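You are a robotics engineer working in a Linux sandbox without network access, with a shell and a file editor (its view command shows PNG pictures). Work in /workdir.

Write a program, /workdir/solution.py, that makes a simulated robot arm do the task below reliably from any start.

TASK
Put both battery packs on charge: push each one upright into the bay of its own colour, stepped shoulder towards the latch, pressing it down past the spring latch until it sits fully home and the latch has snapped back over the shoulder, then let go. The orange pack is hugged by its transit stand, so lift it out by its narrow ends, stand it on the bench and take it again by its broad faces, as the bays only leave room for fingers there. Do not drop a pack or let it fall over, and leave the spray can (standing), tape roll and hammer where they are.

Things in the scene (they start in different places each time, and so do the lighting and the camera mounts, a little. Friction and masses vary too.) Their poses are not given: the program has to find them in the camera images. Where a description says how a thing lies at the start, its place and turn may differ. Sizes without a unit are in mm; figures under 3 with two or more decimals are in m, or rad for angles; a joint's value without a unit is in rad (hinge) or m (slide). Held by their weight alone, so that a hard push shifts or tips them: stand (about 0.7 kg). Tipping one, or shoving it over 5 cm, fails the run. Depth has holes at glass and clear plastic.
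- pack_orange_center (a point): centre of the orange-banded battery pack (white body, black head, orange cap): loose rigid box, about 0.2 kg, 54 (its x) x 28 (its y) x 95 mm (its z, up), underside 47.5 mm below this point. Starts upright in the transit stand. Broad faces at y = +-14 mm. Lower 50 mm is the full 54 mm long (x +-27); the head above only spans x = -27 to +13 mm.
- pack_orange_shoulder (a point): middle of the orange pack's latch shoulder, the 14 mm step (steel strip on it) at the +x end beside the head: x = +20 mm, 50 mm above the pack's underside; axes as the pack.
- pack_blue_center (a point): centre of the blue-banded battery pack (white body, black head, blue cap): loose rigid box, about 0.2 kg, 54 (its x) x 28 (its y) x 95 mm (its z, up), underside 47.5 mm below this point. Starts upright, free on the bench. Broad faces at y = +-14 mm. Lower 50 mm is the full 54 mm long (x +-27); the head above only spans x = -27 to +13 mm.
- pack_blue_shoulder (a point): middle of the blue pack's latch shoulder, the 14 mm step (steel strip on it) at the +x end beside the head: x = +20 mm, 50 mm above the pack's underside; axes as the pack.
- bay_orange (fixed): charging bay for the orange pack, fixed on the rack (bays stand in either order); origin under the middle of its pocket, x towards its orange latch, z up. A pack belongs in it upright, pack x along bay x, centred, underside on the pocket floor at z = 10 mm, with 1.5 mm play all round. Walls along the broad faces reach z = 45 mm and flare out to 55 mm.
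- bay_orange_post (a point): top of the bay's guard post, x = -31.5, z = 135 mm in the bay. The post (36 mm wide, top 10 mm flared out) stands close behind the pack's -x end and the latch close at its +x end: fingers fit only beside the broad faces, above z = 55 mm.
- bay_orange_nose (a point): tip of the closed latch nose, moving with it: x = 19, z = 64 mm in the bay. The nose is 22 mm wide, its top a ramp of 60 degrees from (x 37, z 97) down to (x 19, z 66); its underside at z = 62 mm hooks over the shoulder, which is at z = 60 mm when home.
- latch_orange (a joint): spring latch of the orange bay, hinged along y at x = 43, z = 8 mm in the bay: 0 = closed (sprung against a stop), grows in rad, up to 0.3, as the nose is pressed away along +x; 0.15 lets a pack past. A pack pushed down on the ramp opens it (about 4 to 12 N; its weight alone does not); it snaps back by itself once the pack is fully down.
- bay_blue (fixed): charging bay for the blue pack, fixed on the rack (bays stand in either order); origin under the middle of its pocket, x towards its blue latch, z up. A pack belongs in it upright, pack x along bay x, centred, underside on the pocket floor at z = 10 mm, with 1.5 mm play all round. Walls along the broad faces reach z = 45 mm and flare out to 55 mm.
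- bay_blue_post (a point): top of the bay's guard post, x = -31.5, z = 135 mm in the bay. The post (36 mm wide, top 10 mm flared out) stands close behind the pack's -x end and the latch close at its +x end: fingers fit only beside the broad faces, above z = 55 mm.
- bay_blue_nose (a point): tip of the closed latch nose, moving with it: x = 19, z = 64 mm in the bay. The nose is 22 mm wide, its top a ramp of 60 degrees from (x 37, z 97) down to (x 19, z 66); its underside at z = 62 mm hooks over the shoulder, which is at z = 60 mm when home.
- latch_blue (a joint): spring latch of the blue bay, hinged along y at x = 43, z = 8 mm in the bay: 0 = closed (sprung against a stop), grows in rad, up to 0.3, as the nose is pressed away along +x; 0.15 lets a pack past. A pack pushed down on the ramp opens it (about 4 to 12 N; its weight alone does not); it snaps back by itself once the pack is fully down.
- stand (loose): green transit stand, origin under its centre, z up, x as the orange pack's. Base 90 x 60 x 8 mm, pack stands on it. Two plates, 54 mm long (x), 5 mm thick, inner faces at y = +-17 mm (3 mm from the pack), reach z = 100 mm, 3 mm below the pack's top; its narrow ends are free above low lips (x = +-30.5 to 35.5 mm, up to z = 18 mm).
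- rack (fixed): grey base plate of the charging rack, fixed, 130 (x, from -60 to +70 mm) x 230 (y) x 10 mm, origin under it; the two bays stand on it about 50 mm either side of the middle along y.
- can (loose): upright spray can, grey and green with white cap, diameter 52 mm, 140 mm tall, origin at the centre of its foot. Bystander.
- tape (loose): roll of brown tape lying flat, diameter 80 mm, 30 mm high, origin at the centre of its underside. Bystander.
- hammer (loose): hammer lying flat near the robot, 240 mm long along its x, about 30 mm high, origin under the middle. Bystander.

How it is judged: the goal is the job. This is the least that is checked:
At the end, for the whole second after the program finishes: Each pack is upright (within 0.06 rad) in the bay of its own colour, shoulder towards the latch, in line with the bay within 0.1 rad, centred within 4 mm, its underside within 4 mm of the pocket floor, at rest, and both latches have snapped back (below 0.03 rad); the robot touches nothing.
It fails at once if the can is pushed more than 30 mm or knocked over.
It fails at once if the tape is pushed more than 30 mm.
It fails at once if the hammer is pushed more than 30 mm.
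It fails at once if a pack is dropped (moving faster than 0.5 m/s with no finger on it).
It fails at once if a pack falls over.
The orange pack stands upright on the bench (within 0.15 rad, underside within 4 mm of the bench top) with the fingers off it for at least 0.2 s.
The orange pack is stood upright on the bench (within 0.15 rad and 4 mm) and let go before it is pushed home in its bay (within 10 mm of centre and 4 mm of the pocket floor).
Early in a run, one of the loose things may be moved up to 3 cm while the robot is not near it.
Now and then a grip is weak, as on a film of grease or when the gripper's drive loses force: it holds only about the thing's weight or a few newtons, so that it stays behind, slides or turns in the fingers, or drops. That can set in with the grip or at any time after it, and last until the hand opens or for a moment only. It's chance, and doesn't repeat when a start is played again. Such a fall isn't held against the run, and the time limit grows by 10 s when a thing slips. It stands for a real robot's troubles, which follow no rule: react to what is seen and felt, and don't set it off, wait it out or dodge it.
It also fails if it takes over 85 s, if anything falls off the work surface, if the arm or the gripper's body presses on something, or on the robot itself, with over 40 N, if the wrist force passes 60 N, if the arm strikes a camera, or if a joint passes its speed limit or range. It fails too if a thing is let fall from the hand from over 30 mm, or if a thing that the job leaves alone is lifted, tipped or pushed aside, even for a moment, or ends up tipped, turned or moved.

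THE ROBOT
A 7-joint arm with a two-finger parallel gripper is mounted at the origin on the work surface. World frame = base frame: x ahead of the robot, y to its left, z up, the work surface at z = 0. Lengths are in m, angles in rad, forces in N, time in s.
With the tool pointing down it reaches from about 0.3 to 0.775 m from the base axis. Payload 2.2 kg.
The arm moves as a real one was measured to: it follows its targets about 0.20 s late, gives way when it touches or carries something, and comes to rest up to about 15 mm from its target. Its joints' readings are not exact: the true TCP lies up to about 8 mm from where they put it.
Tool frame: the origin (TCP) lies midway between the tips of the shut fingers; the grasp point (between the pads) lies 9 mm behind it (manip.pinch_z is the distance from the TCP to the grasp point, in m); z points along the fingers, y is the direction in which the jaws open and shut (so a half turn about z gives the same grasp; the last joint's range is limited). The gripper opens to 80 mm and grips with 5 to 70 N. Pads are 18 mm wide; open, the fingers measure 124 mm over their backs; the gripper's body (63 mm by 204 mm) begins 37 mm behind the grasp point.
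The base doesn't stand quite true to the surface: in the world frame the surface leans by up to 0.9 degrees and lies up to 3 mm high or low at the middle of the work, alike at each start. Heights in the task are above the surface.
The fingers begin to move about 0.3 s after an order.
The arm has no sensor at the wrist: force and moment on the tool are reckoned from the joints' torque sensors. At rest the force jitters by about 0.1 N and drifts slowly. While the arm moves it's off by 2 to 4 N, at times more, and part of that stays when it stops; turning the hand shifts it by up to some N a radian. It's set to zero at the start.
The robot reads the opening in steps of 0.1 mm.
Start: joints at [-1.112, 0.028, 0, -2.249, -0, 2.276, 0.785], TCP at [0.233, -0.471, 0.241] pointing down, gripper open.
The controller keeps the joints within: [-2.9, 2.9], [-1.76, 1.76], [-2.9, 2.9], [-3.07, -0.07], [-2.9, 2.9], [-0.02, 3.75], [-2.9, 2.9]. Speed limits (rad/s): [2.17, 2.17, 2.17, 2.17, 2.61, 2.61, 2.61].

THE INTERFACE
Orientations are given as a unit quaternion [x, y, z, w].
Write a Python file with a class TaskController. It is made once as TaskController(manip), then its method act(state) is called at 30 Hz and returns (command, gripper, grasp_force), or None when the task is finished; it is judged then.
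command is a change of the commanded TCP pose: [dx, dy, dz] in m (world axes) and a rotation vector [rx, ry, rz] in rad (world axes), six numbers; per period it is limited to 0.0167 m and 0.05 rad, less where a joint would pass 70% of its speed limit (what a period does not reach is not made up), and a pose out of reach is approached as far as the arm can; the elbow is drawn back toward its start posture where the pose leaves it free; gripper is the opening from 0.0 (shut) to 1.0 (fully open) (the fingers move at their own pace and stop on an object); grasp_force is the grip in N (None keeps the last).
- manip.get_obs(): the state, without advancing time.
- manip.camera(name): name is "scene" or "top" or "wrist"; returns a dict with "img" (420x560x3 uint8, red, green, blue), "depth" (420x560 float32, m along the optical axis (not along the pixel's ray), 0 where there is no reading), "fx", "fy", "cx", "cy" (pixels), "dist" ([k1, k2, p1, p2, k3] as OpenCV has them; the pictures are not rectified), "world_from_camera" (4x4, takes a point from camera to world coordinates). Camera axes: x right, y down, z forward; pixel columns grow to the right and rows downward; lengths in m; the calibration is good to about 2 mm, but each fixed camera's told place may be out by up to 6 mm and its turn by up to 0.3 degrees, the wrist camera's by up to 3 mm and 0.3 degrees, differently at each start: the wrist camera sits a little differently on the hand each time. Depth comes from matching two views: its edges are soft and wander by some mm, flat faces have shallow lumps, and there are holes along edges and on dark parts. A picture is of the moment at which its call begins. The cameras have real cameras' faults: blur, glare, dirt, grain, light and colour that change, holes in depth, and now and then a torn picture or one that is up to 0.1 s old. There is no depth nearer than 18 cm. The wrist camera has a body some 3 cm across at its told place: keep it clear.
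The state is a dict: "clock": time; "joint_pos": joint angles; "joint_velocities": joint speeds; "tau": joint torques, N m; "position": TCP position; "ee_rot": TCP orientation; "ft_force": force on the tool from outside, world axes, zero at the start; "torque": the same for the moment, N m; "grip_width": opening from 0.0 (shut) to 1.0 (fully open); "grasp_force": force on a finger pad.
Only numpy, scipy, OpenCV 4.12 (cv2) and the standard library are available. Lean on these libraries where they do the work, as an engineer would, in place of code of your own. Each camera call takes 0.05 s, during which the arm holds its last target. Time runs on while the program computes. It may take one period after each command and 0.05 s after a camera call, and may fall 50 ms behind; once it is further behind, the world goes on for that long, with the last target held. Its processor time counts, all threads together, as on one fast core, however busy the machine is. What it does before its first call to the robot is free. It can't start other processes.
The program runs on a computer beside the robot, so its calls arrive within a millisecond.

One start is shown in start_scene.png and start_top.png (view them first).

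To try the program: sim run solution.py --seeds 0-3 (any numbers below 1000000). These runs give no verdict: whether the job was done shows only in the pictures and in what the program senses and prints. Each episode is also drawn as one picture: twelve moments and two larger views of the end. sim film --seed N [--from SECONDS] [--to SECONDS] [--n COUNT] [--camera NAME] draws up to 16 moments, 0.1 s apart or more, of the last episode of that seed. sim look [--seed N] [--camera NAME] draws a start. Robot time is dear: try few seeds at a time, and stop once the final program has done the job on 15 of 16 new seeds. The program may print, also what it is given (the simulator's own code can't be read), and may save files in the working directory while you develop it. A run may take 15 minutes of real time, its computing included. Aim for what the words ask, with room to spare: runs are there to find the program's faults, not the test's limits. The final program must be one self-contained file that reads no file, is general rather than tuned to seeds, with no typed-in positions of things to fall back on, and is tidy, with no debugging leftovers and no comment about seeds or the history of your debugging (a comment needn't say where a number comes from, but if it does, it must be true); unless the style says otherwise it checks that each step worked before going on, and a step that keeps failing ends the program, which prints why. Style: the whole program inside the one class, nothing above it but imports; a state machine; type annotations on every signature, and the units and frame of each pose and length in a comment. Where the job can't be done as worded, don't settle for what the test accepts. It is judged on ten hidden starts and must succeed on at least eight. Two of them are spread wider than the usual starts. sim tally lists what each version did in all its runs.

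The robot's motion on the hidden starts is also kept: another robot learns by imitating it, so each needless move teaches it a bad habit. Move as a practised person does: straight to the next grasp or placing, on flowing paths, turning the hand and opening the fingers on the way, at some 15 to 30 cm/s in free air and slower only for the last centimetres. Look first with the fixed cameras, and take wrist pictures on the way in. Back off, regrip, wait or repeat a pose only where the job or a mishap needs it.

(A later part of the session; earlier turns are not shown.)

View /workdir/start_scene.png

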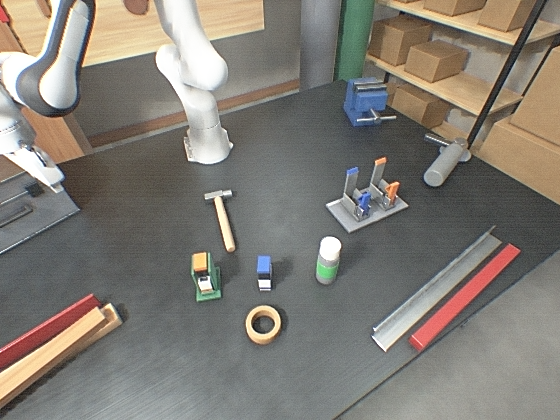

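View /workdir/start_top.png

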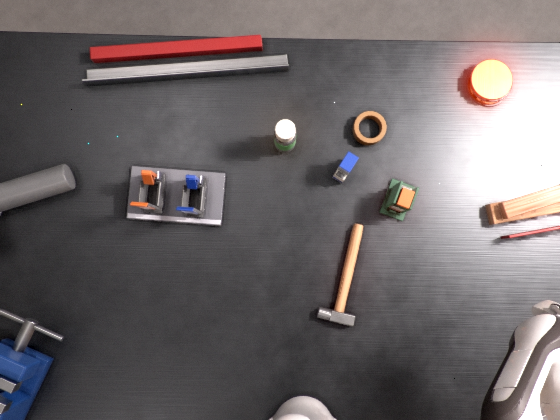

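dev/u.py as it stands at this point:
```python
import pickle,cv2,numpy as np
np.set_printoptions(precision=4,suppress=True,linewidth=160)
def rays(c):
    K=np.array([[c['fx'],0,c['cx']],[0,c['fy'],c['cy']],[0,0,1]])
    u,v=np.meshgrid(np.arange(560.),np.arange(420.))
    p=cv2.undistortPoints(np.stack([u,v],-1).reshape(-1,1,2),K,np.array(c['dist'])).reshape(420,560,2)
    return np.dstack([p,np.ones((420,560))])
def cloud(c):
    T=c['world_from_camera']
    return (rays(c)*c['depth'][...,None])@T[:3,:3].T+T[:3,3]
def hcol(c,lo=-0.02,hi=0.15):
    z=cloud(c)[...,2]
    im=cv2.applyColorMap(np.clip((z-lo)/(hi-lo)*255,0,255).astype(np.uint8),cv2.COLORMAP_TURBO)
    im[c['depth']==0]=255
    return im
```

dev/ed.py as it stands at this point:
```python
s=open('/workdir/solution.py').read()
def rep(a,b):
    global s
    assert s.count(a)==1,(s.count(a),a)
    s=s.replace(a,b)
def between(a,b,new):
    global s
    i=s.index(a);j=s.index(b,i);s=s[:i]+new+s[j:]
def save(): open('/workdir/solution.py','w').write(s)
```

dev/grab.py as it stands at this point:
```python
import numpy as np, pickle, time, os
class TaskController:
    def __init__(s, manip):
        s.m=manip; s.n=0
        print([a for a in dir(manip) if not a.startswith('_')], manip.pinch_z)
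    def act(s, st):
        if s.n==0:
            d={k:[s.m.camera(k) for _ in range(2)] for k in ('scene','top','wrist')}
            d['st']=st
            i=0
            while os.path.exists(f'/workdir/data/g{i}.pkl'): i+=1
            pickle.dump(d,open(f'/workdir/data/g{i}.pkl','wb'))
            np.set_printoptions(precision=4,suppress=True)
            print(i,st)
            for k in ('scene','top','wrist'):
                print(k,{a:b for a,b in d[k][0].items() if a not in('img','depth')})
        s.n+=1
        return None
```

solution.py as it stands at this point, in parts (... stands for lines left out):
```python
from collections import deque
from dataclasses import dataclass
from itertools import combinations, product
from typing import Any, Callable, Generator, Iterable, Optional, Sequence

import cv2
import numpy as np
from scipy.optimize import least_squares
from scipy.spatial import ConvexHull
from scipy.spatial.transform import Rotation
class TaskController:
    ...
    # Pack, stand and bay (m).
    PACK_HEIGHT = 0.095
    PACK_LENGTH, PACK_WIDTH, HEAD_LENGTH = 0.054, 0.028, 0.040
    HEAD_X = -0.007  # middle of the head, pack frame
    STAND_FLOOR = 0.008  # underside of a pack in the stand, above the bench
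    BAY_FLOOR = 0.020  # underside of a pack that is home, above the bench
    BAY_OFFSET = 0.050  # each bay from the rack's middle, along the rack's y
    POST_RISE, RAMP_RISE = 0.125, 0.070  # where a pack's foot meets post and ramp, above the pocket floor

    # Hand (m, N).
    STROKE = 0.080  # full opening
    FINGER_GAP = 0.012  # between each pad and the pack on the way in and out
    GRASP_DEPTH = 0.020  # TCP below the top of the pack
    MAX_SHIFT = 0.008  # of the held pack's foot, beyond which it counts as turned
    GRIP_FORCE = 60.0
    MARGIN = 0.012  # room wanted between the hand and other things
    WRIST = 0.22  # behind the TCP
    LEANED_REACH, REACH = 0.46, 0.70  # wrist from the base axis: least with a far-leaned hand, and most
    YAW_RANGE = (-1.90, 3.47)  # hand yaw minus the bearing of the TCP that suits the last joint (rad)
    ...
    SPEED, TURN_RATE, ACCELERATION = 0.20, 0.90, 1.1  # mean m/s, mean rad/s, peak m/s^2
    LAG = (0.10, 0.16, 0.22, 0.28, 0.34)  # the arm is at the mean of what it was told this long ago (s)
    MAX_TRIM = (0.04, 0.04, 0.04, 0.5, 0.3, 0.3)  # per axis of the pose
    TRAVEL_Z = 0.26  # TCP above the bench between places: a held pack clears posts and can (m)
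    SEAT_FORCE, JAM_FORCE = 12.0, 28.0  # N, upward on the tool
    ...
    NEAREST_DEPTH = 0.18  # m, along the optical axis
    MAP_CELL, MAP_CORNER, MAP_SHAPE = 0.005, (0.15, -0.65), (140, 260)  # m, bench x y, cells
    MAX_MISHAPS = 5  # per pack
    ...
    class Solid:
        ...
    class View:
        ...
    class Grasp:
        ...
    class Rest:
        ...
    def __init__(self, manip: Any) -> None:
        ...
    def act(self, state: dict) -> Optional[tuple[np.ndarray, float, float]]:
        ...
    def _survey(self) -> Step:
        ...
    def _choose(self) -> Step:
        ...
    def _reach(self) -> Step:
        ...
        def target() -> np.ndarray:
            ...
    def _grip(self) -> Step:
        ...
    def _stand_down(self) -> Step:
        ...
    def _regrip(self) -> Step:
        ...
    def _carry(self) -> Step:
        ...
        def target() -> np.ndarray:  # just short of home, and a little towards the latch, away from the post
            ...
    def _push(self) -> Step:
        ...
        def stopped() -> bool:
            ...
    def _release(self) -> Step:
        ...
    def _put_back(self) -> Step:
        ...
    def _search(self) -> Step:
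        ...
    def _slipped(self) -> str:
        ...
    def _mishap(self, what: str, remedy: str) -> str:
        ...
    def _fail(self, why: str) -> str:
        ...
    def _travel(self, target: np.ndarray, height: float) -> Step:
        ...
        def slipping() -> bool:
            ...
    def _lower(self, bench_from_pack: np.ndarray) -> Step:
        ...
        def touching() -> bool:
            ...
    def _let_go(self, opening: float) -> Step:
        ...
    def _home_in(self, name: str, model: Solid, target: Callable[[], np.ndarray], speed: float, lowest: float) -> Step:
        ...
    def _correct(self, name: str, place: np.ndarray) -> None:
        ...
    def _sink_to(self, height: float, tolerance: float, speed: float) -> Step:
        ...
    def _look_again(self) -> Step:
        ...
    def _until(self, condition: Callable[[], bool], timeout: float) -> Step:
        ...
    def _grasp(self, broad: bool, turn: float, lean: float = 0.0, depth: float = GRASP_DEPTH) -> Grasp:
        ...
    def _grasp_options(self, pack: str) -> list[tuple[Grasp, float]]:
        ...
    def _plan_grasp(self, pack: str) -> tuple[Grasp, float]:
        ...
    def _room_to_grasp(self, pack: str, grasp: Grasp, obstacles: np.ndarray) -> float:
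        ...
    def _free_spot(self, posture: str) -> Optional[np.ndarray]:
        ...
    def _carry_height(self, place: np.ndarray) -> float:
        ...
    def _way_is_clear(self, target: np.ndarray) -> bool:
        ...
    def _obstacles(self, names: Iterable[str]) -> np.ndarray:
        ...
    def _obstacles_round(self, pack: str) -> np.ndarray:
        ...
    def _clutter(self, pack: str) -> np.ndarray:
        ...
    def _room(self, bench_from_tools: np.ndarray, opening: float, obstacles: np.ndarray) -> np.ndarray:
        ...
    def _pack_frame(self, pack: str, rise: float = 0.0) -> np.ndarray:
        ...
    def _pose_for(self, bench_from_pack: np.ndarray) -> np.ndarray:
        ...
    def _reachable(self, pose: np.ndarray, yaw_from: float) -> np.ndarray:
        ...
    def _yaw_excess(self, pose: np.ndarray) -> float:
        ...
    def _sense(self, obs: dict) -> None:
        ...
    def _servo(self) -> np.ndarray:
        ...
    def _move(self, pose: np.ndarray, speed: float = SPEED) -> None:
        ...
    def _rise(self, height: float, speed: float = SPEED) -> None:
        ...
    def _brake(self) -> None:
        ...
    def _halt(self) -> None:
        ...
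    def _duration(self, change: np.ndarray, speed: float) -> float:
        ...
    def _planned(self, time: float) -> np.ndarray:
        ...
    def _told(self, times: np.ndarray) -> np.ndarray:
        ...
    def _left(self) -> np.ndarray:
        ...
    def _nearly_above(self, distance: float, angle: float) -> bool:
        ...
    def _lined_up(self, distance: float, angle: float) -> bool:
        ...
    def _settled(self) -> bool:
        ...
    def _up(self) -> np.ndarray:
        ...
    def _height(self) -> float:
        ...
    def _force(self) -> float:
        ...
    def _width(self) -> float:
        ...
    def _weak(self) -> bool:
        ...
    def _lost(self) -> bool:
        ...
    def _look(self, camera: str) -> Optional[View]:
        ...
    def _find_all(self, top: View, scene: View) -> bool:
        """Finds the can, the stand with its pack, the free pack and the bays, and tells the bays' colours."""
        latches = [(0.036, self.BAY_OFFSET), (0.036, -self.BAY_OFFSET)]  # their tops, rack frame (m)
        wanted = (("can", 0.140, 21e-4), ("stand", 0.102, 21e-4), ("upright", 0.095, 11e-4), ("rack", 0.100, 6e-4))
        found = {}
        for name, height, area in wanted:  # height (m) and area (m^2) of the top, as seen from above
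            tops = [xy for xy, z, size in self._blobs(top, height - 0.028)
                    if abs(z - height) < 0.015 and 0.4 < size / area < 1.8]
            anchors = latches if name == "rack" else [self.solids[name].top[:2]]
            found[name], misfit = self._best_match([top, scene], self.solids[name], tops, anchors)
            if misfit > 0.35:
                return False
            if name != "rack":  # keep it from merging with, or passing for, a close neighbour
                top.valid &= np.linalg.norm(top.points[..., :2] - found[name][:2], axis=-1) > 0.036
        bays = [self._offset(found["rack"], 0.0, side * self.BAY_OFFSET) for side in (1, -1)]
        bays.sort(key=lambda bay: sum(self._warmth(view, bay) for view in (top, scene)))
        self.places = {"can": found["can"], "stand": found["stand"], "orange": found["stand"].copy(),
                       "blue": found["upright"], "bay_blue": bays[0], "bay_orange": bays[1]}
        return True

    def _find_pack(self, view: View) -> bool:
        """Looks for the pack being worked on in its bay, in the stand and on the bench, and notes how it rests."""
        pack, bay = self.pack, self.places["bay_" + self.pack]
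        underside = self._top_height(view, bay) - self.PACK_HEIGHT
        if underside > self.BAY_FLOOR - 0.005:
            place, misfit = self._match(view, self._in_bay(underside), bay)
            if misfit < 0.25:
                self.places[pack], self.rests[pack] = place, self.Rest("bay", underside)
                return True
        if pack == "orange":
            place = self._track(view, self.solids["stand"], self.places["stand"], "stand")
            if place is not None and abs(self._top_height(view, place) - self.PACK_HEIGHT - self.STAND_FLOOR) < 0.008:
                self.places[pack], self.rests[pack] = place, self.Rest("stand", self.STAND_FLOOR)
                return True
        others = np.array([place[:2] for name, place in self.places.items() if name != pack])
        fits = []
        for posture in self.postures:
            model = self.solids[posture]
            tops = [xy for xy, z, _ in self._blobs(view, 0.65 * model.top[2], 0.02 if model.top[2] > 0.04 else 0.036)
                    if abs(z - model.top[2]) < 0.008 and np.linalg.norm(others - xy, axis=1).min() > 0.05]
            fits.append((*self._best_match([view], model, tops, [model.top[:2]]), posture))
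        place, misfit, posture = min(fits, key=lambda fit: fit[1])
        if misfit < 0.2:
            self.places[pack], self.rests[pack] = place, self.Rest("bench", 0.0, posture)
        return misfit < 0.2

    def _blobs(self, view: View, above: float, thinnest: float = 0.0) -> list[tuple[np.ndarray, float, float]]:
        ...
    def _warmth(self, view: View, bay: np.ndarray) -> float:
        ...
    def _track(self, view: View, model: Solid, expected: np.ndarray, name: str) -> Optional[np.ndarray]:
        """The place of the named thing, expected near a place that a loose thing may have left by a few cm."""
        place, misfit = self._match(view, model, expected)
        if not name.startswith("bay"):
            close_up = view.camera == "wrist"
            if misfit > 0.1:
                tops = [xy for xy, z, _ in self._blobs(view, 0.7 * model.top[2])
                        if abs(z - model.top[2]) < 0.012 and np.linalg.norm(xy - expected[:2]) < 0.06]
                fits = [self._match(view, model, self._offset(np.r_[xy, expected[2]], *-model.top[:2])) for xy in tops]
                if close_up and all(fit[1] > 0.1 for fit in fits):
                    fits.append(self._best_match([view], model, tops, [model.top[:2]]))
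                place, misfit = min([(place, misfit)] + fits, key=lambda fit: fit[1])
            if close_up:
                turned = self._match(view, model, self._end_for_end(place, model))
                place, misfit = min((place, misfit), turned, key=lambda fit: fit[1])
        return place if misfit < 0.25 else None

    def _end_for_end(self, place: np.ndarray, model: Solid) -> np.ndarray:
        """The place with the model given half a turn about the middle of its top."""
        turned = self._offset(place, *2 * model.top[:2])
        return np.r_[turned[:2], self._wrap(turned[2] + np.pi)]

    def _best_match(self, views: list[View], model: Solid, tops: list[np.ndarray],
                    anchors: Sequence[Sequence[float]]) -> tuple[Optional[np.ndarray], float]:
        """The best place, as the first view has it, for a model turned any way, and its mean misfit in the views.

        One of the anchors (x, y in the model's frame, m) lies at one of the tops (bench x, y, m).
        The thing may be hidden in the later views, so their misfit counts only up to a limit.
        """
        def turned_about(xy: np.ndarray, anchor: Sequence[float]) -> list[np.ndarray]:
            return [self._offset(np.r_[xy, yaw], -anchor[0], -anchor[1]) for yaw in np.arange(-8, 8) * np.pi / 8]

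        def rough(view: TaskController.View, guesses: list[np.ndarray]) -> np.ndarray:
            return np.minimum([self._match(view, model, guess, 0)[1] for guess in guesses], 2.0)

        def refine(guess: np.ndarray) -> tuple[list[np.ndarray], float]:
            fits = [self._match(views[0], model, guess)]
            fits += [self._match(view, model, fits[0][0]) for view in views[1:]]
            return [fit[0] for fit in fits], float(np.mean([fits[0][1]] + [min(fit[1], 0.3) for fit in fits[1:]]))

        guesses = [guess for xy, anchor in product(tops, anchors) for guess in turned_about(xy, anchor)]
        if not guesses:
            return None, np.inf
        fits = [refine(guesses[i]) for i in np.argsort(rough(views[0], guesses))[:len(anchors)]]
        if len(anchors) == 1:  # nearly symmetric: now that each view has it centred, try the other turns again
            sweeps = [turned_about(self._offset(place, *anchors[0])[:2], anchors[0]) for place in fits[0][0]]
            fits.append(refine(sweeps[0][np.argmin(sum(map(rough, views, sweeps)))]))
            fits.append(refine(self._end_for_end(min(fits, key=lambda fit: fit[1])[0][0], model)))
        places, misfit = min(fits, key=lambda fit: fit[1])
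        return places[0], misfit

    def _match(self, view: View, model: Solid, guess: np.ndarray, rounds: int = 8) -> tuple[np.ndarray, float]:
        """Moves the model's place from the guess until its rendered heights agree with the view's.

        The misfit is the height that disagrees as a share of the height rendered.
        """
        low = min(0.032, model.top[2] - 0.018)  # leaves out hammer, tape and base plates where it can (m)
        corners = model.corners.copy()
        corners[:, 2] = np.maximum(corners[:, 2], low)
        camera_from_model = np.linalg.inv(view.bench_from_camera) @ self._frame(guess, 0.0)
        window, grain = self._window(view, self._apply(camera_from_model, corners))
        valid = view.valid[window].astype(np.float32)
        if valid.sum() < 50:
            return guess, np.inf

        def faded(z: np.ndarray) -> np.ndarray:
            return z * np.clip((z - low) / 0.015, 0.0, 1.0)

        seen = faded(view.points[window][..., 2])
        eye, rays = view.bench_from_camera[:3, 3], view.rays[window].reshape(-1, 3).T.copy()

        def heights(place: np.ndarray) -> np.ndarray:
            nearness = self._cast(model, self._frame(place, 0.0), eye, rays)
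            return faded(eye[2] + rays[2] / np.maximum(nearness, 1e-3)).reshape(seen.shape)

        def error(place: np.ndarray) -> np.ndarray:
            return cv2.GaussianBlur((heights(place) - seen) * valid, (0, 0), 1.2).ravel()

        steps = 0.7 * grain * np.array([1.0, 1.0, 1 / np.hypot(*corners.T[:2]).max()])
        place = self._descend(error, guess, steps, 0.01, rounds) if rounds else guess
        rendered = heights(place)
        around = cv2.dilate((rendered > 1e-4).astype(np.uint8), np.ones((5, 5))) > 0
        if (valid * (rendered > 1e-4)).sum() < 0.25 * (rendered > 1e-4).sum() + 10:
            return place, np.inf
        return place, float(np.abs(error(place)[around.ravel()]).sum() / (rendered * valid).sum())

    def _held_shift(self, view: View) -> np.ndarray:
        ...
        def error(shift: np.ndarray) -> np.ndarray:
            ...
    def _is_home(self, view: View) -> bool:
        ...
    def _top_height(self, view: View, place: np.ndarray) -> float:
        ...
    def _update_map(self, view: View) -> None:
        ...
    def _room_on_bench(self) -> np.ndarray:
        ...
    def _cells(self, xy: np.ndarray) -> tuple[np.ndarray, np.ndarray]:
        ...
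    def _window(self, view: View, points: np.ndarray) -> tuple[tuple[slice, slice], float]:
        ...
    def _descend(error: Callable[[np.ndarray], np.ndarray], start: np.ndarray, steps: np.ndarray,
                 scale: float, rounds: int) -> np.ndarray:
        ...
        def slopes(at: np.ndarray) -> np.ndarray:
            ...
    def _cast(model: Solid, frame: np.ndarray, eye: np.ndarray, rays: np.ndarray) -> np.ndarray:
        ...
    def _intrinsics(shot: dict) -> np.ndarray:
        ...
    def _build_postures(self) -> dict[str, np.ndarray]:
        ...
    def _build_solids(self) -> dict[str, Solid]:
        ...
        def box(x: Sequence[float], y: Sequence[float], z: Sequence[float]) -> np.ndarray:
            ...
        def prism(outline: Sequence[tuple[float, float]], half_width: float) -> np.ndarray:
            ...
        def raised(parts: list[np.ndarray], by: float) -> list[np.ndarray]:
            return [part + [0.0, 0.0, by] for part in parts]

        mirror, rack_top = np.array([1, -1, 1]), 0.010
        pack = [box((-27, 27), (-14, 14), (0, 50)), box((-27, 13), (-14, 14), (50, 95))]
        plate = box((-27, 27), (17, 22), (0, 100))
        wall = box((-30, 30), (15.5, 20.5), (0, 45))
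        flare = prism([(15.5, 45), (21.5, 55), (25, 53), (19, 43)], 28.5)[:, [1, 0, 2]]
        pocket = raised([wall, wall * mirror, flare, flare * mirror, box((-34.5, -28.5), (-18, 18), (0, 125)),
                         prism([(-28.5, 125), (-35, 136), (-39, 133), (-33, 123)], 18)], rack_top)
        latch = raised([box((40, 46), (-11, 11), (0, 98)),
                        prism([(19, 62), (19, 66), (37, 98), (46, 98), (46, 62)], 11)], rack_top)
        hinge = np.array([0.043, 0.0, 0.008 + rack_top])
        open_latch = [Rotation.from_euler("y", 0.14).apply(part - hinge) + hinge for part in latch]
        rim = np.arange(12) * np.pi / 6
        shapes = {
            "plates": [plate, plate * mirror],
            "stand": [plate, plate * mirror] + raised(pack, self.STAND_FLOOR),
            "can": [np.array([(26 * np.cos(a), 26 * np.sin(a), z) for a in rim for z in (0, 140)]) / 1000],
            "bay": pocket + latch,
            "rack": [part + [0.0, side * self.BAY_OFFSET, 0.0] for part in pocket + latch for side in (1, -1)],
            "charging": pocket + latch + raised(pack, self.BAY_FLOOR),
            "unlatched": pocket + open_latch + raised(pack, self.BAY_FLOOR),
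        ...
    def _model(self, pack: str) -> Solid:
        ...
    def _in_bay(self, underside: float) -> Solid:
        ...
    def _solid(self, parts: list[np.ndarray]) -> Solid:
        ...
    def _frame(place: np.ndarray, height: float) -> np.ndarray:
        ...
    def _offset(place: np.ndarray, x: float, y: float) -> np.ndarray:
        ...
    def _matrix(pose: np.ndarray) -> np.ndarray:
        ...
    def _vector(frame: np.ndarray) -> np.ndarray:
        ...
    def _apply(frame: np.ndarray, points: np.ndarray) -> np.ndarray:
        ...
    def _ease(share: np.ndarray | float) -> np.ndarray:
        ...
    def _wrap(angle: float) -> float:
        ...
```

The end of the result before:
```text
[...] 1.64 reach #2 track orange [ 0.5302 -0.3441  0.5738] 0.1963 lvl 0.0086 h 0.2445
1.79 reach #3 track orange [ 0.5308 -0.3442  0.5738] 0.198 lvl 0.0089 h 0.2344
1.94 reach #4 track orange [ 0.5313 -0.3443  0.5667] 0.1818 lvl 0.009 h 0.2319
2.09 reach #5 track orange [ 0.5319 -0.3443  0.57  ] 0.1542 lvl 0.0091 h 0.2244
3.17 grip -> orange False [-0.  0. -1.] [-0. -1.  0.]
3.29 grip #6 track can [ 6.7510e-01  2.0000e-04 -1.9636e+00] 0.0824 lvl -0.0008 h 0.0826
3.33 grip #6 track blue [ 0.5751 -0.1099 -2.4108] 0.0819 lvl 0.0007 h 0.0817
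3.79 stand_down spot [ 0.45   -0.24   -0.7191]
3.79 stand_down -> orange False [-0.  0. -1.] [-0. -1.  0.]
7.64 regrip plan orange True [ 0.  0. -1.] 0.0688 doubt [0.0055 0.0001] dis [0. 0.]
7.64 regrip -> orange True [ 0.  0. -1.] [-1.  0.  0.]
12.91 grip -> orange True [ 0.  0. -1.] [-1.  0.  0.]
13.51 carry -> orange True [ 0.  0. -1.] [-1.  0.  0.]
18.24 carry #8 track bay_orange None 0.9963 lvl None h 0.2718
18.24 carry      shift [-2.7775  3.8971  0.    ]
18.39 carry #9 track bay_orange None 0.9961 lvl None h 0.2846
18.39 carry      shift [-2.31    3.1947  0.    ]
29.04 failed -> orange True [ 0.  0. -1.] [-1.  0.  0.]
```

```bash
cd /workdir && export OMP_NUM_THREADS=1 OPENBLAS_NUM_THREADS=1; cat dev/sv.py; cat dev/off.py; ls data | head -80 | tr '\n' ' '; cp data/s43_0.pkl data/k109_top.pkl; cp data/s43_1.pkl data/k109_scene.pkl; python3 dev/sv.py 43 2>&1 | cut -c1-200
```

```text
import sys; sys.path.insert(0,'/workdir')
from u import *
import solution
i=sys.argv[1]
class M:
    def camera(s,k): return s.shot
m=M();c=solution.TaskController(m)
bm=c._best_match
def f(*a):
    r=bm(*a);print(len(a[2]),r);return r
c._best_match=f
sh=[pickle.load(open(f'data/s{i}_{k}.pkl','rb'))[4] for k in(0,1)]
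m.shot=sh[0];t=c._look('top');m.shot=sh[1];s=c._look('scene')
print([(xy.round(3),round(z*1e3),round(a*1e6)) for xy,z,a in c._blobs(t,.07)]);print(c._find_all(t,s))
f2=lambda a:cv2.resize(a,None,fx=1.6,fy=1.6)
cv2.imwrite('pics/t.png',np.vstack([np.hstack([f2(x['img'][:,:,::-1]),f2(hcol(x))]) for x in sh]))
import sys; sys.path.insert(0,'/workdir')
from u import *
import time,solution
class M:
    def __init__(s,d): s.d=d
    def camera(s,k): return s.d[k][0]
for i in range(12):
    d=pickle.load(open(f'data/g{i}.pkl','rb'));c=solution.TaskController(M(d))
    bm=c._best_match; mis=[]
    def f(*a):
        r=bm(*a);mis.append(round(r[1],2));return r
    c._best_match=f
    t=time.process_time();c.act(d['st']);t=time.process_time()-t
    print(i,'%.2f'%t,mis,{k:v.round(3).tolist() for k,v in c.places.items() if k!='stand'},c.pack)
    for p in('orange','blue'):
        g,r=c._plan_grasp(p);print('     ',p,g.fits_bay,c._vector(g.pack_from_tool).round(3),round(r,3),end='')
    print('  spot',c._free_spot("upright"))
g0.pkl g1.pkl g10.pkl g11.pkl g2.pkl g3.pkl g4.pkl g5.pkl g6.pkl g7.pkl g8.pkl g9.pkl id0.pkl id1.pkl r0.pkl r1.pkl r10.pkl r11.pkl r12.pkl r13.pkl r14.pkl r15.pkl r16.pkl r17.pkl r18.pkl r19.pkl r2.pkl r20.pkl r21.pkl r22.pkl r23.pkl r24.pkl r25.pkl r26.pkl r27.pkl r28.pkl r29.pkl r3.pkl r30.pkl r31.pkl r32.pkl r33.pkl r34.pkl r35.pkl r36.pkl r37.pkl r38.pkl r39.pkl r4.pkl r40.pkl r41.pkl r42.pkl r43.pkl r5.pkl r6.pkl r7.pkl r8.pkl r9.pkl s43_0.pkl s43_1.pkl s43_2.pkl s43_3.pkl s43_4.pkl s43_5.pkl s43_6.pkl s43_7.pkl s43_8.pkl s43_9.pkl sysid.pkl [(array([ 0.672, -0.001], dtype=float32), 140, 1978), (array([0.616, 0.246], dtype=float32), 100, 666), (array([0.608, 0.153], dtype=float32), 100, 641), (array([ 0.58 , -0.102], dtype=float32), 96, 1
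2 (array([ 0.675 ,  0.0002, -1.9635]), 0.06804356630072009)
2 (array([ 0.5264, -0.3444,  0.5366]), 0.05444151240730826)
3 (array([ 0.5763, -0.1093, -2.4148]), 0.08775935776615129)
3 (array([-0.0018,  0.6383, -1.0661]), 0.3493783123052034)
True
```

```bash
cd /workdir && export OMP_NUM_THREADS=1 OPENBLAS_NUM_THREADS=1; cat > dev/sv2.py <<'EOF'
import sys; sys.path.insert(0,'/workdir')
from u import *
import solution
class M:
    def __init__(s,d): s.d=d
    def camera(s,k): return s.d[k]
sets=[('109',dict(top=pickle.load(open('data/k109_top.pkl','rb'))[4],scene=pickle.load(open('data/k109_scene.pkl','rb'))[4]))]
for i in range(12):
    d=pickle.load(open(f'data/g{i}.pkl','rb')); sets.append((i,{k:d[k][0] for k in('top','scene')}))
for n,d in sets:
    c=solution.TaskController(M(d)); t,s=c._look('top'),c._look('scene')
    print(n,[(xy.round(2).tolist(),round(z*1e3),round(a*1e6)) for xy,z,a in c._blobs(t,.072)])
    latches=[(0.036,.05),(0.036,-.05)]
    for xy,z,a in c._blobs(t,.072):
        if abs(z-.1)<.015 and .4<a/6e-4<1.8:
            g=[c._offset(np.r_[xy,y],-an[0],-an[1]) for an in latches for y in np.arange(-8,8)*np.pi/8]
            r=np.array([c._match(t,c.solids['rack'],x,0)[1] for x in g]); k=np.argsort(r)[:2]
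            print('    ',xy.round(2),r[k].round(2),[round(c._match(t,c.solids['rack'],g[j])[1],2) for j in k])
EOF
python3 dev/sv2.py 2>&1 | cut -c1-420
```

```text
109 [([0.6700000166893005, -0.0], 140, 1949), ([0.6200000047683716, 0.25], 100, 651), ([0.6100000143051147, 0.15000000596046448], 100, 621), ([0.5799999833106995, -0.10000000149011612], 96, 1099), ([0.5600000023841858, 0.6399999856948853], 73, 177), ([0.550000011920929, 0.25999999046325684], 119, 586), ([0.5400000214576721, 0.1599999964237213], 122, 464), ([0.5199999809265137, -0.3400000035762787], 104, 2370), ([0.14
     [0.62 0.25] [0.51 0.68] [0.29, 0.62]
     [0.61 0.15] [0.49 0.71] [0.29, 0.66]
     [0.06 0.63] [0.41 0.45] [0.4, 0.42]
0 [([0.6700000166893005, 0.0], 141, 2243), ([0.6399999856948853, 0.20999999344348907], 100, 418), ([0.6100000143051147, 0.10999999940395355], 98, 573), ([0.5799999833106995, -0.11999999731779099], 94, 1030), ([0.5799999833106995, 0.23000000417232513], 120, 528), ([0.550000011920929, 0.14000000059604645], 121, 287), ([0.5, -0.33000001311302185], 102, 2143), ([0.15000000596046448, 0.6100000143051147], 140, 6276)]
     [0.64 0.21] [0.47 0.65] [0.19, 0.63]
     [0.61 0.11] [0.38 0.62] [0.18, 0.61]
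     [ 0.58 -0.12] [0.87 0.87] [0.87, 0.86]
1 [([0.7099999785423279, -0.009999999776482582], 140, 2020), ([0.6299999952316284, -0.009999999776482582], 95, 1178), ([0.5899999737739563, -0.2199999988079071], 103, 2016), ([0.5899999737739563, 0.23000000417232513], 98, 567), ([0.5799999833106995, 0.33000001311302185], 98, 547), ([0.5299999713897705, 0.2199999988079071], 121, 526), ([0.5199999809265137, 0.33000001311302185], 119, 472), ([0.11999999731779099, 0.6299
     [0.59 0.23] [0.4 0.6] [0.18, 0.6]
     [0.58 0.33] [0.41 0.61] [0.18, 0.61]
2 [([0.6700000166893005, -0.029999999329447746], 142, 2143), ([0.6000000238418579, 0.23000000417232513], 100, 574), ([0.5600000023841858, -0.3199999928474426], 102, 2136), ([0.5799999833106995, -0.14000000059604645], 97, 1241), ([0.5699999928474426, 0.33000001311302185], 101, 583), ([0.5299999713897705, 0.20999999344348907], 124, 541), ([0.5, 0.3100000023841858], 124, 561), ([0.12999999523162842, 0.6299999952316284],
     [0.6  0.23] [0.55 0.72] [0.23, 0.61]
     [0.57 0.33] [0.52 0.69] [0.25, 0.62]
3 [([0.7099999785423279, 0.029999999329447746], 144, 2276), ([0.5400000214576721, 0.25999999046325684], 99, 545), ([0.5199999809265137, -0.3199999928474426], 102, 2221), ([0.5199999809265137, 0.1599999964237213], 99, 503), ([0.47999998927116394, 0.2800000011920929], 116, 387), ([0.4399999976158142, -0.14000000059604645], 96, 1065), ([0.15000000596046448, 0.6200000047683716], 141, 7287)]
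     [0.54 0.26] [0.63 0.65] [0.19, 0.19]
     [0.52 0.16] [0.57 0.72] [0.2, 0.65]
     [ 0.44 -0.14] [0.85 0.86] [0.85, 0.85]
4 [([0.699999988079071, 0.009999999776482582], 138, 2074), ([0.5600000023841858, 0.25], 99, 481), ([0.5400000214576721, 0.1599999964237213], 101, 480), ([0.49000000953674316, -0.28999999165534973], 101, 2027), ([0.5, 0.27000001072883606], 113, 331), ([0.5, -0.11999999731779099], 96, 989), ([0.12999999523162842, 0.6299999952316284], 145, 12010)]
     [0.56 0.25] [0.63 0.66] [0.18, 0.16]
     [0.54 0.16] [0.69 0.71] [0.17, 0.18]
     [0.5  0.27] [0.48 0.72] [0.43, 0.68]
     [ 0.5  -0.12] [0.83 0.84] [0.86, 0.83]
5 [([0.6499999761581421, 0.0], 140, 2095), ([0.5799999833106995, 0.27000001072883606], 100, 569), ([0.5699999928474426, 0.3700000047683716], 103, 685), ([0.5, -0.23000000417232513], 105, 2069), ([0.5099999904632568, 0.25999999046325684], 119, 306), ([0.5, 0.36000001430511475], 124, 448), ([0.49000000953674316, -0.07000000029802322], 95, 1105), ([0.15000000596046448, 0.6100000143051147], 136, 5154)]
     [0.58 0.27] [0.6  0.75] [0.2, 0.65]
     [0.57 0.37] [0.5  0.66] [0.19, 0.18]
6 [([0.7300000190734863, -0.029999999329447746], 140, 2291), ([0.5600000023841858, 0.25], 101, 463), ([0.5199999809265137, -0.3199999928474426], 103, 1743), ([0.5400000214576721, 0.15000000596046448], 99, 526), ([0.5, -0.019999999552965164], 94, 910), ([0.49000000953674316, 0.25999999046325684], 119, 369), ([0.14000000059604645, 0.6200000047683716], 144, 8680)]
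     [0.56 0.25] [0.58 0.68] [0.2, 0.68]
     [0.54 0.15] [0.57 0.67] [0.2, 0.67]
     [ 0.5  -0.02] [0.85 0.86] [0.86, 0.86]
7 [([0.6899999976158142, 0.0], 138, 2139), ([0.6100000143051147, 0.30000001192092896], 100, 684), ([0.6000000238418579, 0.20000000298023224], 101, 571), ([0.5600000023841858, 0.6200000047683716], 73, 187), ([0.550000011920929, -0.03999999910593033], 95, 1029), ([0.550000011920929, 0.3100000023841858], 119, 401), ([0.5400000214576721, -0.3199999928474426], 105, 2181), ([0.5299999713897705, 0.20999999344348907], 122, 2
     [0.61 0.3 ] [0.48 0.66] [0.17, 0.62]
     [0.6 0.2] [0.63 0.74] [0.19, 0.19]
     [ 0.55 -0.04] [0.88 0.88] [0.88, 0.88]
8 [([0.6800000071525574, -0.029999999329447746], 139, 2336), ([0.5799999833106995, -0.10999999940395355], 98, 1114), ([0.5699999928474426, -0.28999999165534973], 102, 1934), ([0.5799999833106995, 0.20000000298023224], 96, 514), ([0.550000011920929, 0.30000001192092896], 98, 625), ([0.5099999904632568, 0.1899999976158142], 125, 451), ([0.49000000953674316, 0.28999999165534973], 121, 488), ([0.14000000059604645, 0.6100
     [0.58 0.2 ] [0.64 0.71] [0.19, 0.61]
     [0.55 0.3 ] [0.61 0.71] [0.17, 0.62]
9 [([0.6499999761581421, 0.019999999552965164], 142, 2117), ([0.550000011920929, -0.10999999940395355], 96, 866), ([0.5099999904632568, 0.25999999046325684], 99, 541), ([0.49000000953674316, 0.1599999964237213], 98, 536), ([0.4699999988079071, -0.3499999940395355], 101, 2241), ([0.11999999731779099, 0.6399999856948853], 150, 13713)]
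     [ 0.55 -0.11] [0.85 0.86] [0.85, 0.86]
     [0.51 0.26] [0.64 0.68] [0.31, 0.6]
     [0.49 0.16] [0.55 0.69] [0.3, 0.63]
10 [([0.699999988079071, 0.009999999776482582], 140, 2184), ([0.6299999952316284, 0.25999999046325684], 100, 610), ([0.6100000143051147, 0.17000000178813934], 101, 557), ([0.6000000238418579, -0.18000000715255737], 95, 1115), ([0.5600000023841858, 0.27000001072883606], 119, 434), ([0.550000011920929, -0.27000001072883606], 102, 2041), ([0.5400000214576721, 0.18000000715255737], 121, 351), ([0.15000000596046448, 0.620
     [0.63 0.26] [0.6  0.65] [0.25, 0.25]
     [0.61 0.17] [0.67 0.69] [0.27, 0.59]
11 [([0.7300000190734863, 0.019999999552965164], 140, 2228), ([0.6499999761581421, 0.1899999976158142], 100, 548), ([0.6399999856948853, 0.28999999165534973], 100, 533), ([0.6000000238418579, -0.25], 101, 1988), ([0.5899999737739563, 0.18000000715255737], 125, 591), ([0.5799999833106995, 0.2800000011920929], 125, 466), ([0.5600000023841858, 0.6499999761581421], 74, 180), ([0.49000000953674316, 0.03999999910593033], 9
     [0.65 0.19] [0.54 0.71] [0.19, 0.61]
     [0.64 0.29] [0.58 0.69] [0.19, 0.66]
     [0.49 0.04] [0.88 0.88] [0.84, 0.92]
```

```bash
cd /workdir && export OMP_NUM_THREADS=1 OPENBLAS_NUM_THREADS=1; cat > dev/e95.py <<'EOF'
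from ed import *
rep('from itertools import combinations, product','from itertools import combinations, permutations, product')
between('''        latches = [(0.036, self.BAY_OFFSET)''','''        bays.sort(''','''        def tops(height: float, area: float) -> list[np.ndarray]:  # of about that height (m) and area (m^2)
            return [xy for xy, z, size in self._blobs(top, height - 0.028)
                    if abs(z - height) < 0.015 and 0.4 < size / area < 1.8]

        found = {}
        for name, height, area in (("can", 0.140, 21e-4), ("stand", 0.102, 21e-4), ("upright", 0.095, 11e-4)):
            found[name], misfit = self._best_match([top, scene], self.solids[name], tops(height, area))
            if misfit > 0.3:
                return False
            # Keep it from merging with, or passing for, a close neighbour.
            top.valid &= np.linalg.norm(top.points[..., :2] - found[name][:2], axis=-1) > 0.036
        rack, misfit = self._match_rack([top, scene], tops(0.100, 6e-4))
        if misfit > 0.35:
            return False
        bays = [self._offset(rack, 0.0, side * self.BAY_OFFSET) for side in (1, -1)]
''')
rep('self._best_match([view], model, tops, [model.top[:2]]), posture','self._best_match([view], model, tops), posture')
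rep('self._best_match([view], model, tops, [model.top[:2]]))','self._best_match([view], model, tops))')
between('''    def _best_match(self''','''    def _match(self''','''    def _best_match(self, views: list[View], model: Solid,
                    tops: list[np.ndarray]) -> tuple[Optional[np.ndarray], float]:
        """The best place for a model turned any way with its top at one of the tops (bench x, y, m), and its misfit."""
        if not tops:
            return None, np.inf
        anchor = model.top[:2]
        fits = [self._refine(views, model, self._best_turn(views[:1], model, [xy], anchor)) for xy in tops]
        # The things are nearly symmetric: now that each view has it centred, try the other turns again.
        centred = [self._offset(place, *anchor)[:2] for place in min(fits, key=lambda fit: fit[1])[0]]
        fits.append(self._refine(views, model, self._best_turn(views, model, centred, anchor)))
        fits.append(self._refine(views, model, self._end_for_end(min(fits, key=lambda fit: fit[1])[0][0], model)))
        places, misfit = min(fits, key=lambda fit: fit[1])
        return places[0], misfit

    def _match_rack(self, views: list[View], latches: list[np.ndarray]) -> tuple[Optional[np.ndarray], float]:
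        """The rack's best place and its misfit, from tops that may be its latches' (bench x, y, m)."""
        model = self.solids["rack"]
        guesses = [self._offset(np.r_[(a + b) / 2, np.arctan2(b[0] - a[0], a[1] - b[1])], -self.LATCH_X, 0.0)
                   for a, b in permutations(latches, 2) if abs(np.linalg.norm(a - b) - 2 * self.BAY_OFFSET) < 0.015]
        if not guesses:  # one of the two doesn't show
            guesses = [self._best_turn(views[:1], model, [xy], (self.LATCH_X, side * self.BAY_OFFSET))
                       for xy, side in product(latches, (1, -1))]
        fits = [self._refine(views, model, guess) for guess in guesses]
        places, misfit = min(fits, key=lambda fit: fit[1], default=([None], np.inf))
        return places[0], misfit

    def _best_turn(self, views: list[View], model: Solid, at: list[np.ndarray], anchor: Sequence[float]) -> np.ndarray:
        """A rough place for the model, turned about the anchor (its own x, y, m) to suit the views best.

        Each view has the anchor at its own point in at (bench x, y, m); the place is the first view's.
        """
        turns = [[self._offset(np.r_[xy, yaw], -anchor[0], -anchor[1]) for xy in at]
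                 for yaw in np.arange(-8, 8) * np.pi / 8]
        return min(turns, key=lambda places: sum(min(self._match(view, model, place, 0)[1], 2.0)
                                                 for view, place in zip(views, places)))[0]

    def _refine(self, views: list[View], model: Solid, guess: np.ndarray) -> tuple[list[np.ndarray], float]:
        """The model's place in each view, and the mean misfit; it may be hidden in all but the first."""
        place, misfit = self._match(views[0], model, guess)
        others = [self._match(view, model, place) for view in views[1:]]
        return [place] + [fit[0] for fit in others], float(np.mean([misfit] + [min(fit[1], 0.3) for fit in others]))

''')
rep('''    POST_RISE, RAMP_RISE''','''    LATCH_X = 0.036  # middle of a latch's top, along its bay's x
    POST_RISE, RAMP_RISE''')
rep('''        def heights(place: np.ndarray) -> np.ndarray:
            nearness = self._cast(model, self._frame(place, 0.0), eye, rays)
            return faded(eye[2] + rays[2] / np.maximum(nearness, 1e-3)).reshape(seen.shape)

        def error(place: np.ndarray) -> np.ndarray:
            return cv2.GaussianBlur((heights(place) - seen) * valid, (0, 0), 1.2).ravel()
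''','''        def render(place: np.ndarray) -> tuple[np.ndarray, np.ndarray]:  # heights (m), and the pixels covered
            nearness = self._cast(model, self._frame(place, 0.0), eye, rays)
            heights = faded(eye[2] + rays[2] / np.maximum(nearness, 1e-3))
            return heights.reshape(seen.shape), nearness.reshape(seen.shape) > 0

        def error(heights: np.ndarray) -> np.ndarray:
            return cv2.GaussianBlur((heights - seen) * valid, (0, 0), 1.2).ravel()
''')
rep('''self._descend(error, guess, steps, 0.01, rounds) if rounds else guess
        rendered = heights(place)
        around = cv2.dilate((rendered > 1e-4).astype(np.uint8), np.ones((5, 5))) > 0
''','''self._descend(lambda at: error(render(at)[0]), guess, steps, 0.01, rounds) if rounds else guess
        rendered, covered = render(place)
        around = cv2.dilate(covered.astype(np.uint8), np.ones((5, 5))) > 0
''')
rep('np.abs(error(place)[around.ravel()])','np.abs(error(rendered)[around.ravel()])')
rep('''            "rack": [part + [0.0, side * self.BAY_OFFSET, 0.0] for part in pocket + latch for side in (1, -1)],
''','''            "rack": [part + [0.0, side * self.BAY_OFFSET, 0.0] for part in pocket + latch for side in (1, -1)]
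            + [box((-60, 70), (-115, 115), (0, 10))],
''')
save()
EOF
cp solution.py dev/v20.py; python3 dev/e95.py
cat > dev/grab2.py <<'EOF'
import pickle,os
class TaskController:
    def __init__(s,m): s.m=m
    def act(s,st):
        d={k:[s.m.camera(k)] for k in('top','scene')}; d['st']=st
        i=12
        while True:
            try: f=open(f'/workdir/data/g{i}.pkl','xb'); break
            except FileExistsError: i+=1
        pickle.dump(d,f); f.close(); print('g',i)
        return None
EOF
df -h . | tail -1; sim run dev/grab2.py --seeds 200-239 | grep -E "^seed [0-9]+: |^    g " | paste - - | awk '{print $2,$NF}' | tr '\n' ' '
```

```text
/dev/vda        252G  2.8G   79G   4% /
200: 15 201: 13 202: 14 203: 12 204: 17 205: 16 206: 18 207: 19 208: 20 209: 21 210: 22 211: 23 212: 24 213: 25 214: 26 215: 27 216: 28 217: 30 218: 29 219: 31 220: 33 221: 34 222: 32 223: 35 224: 36 225: 37 226: 38 227: 39 228: 41 229: 40 230: 42 231: 43 232: 44 233: 45 234: 46 235: 47 236: 48 237: 49 238: 50 239: 51
```

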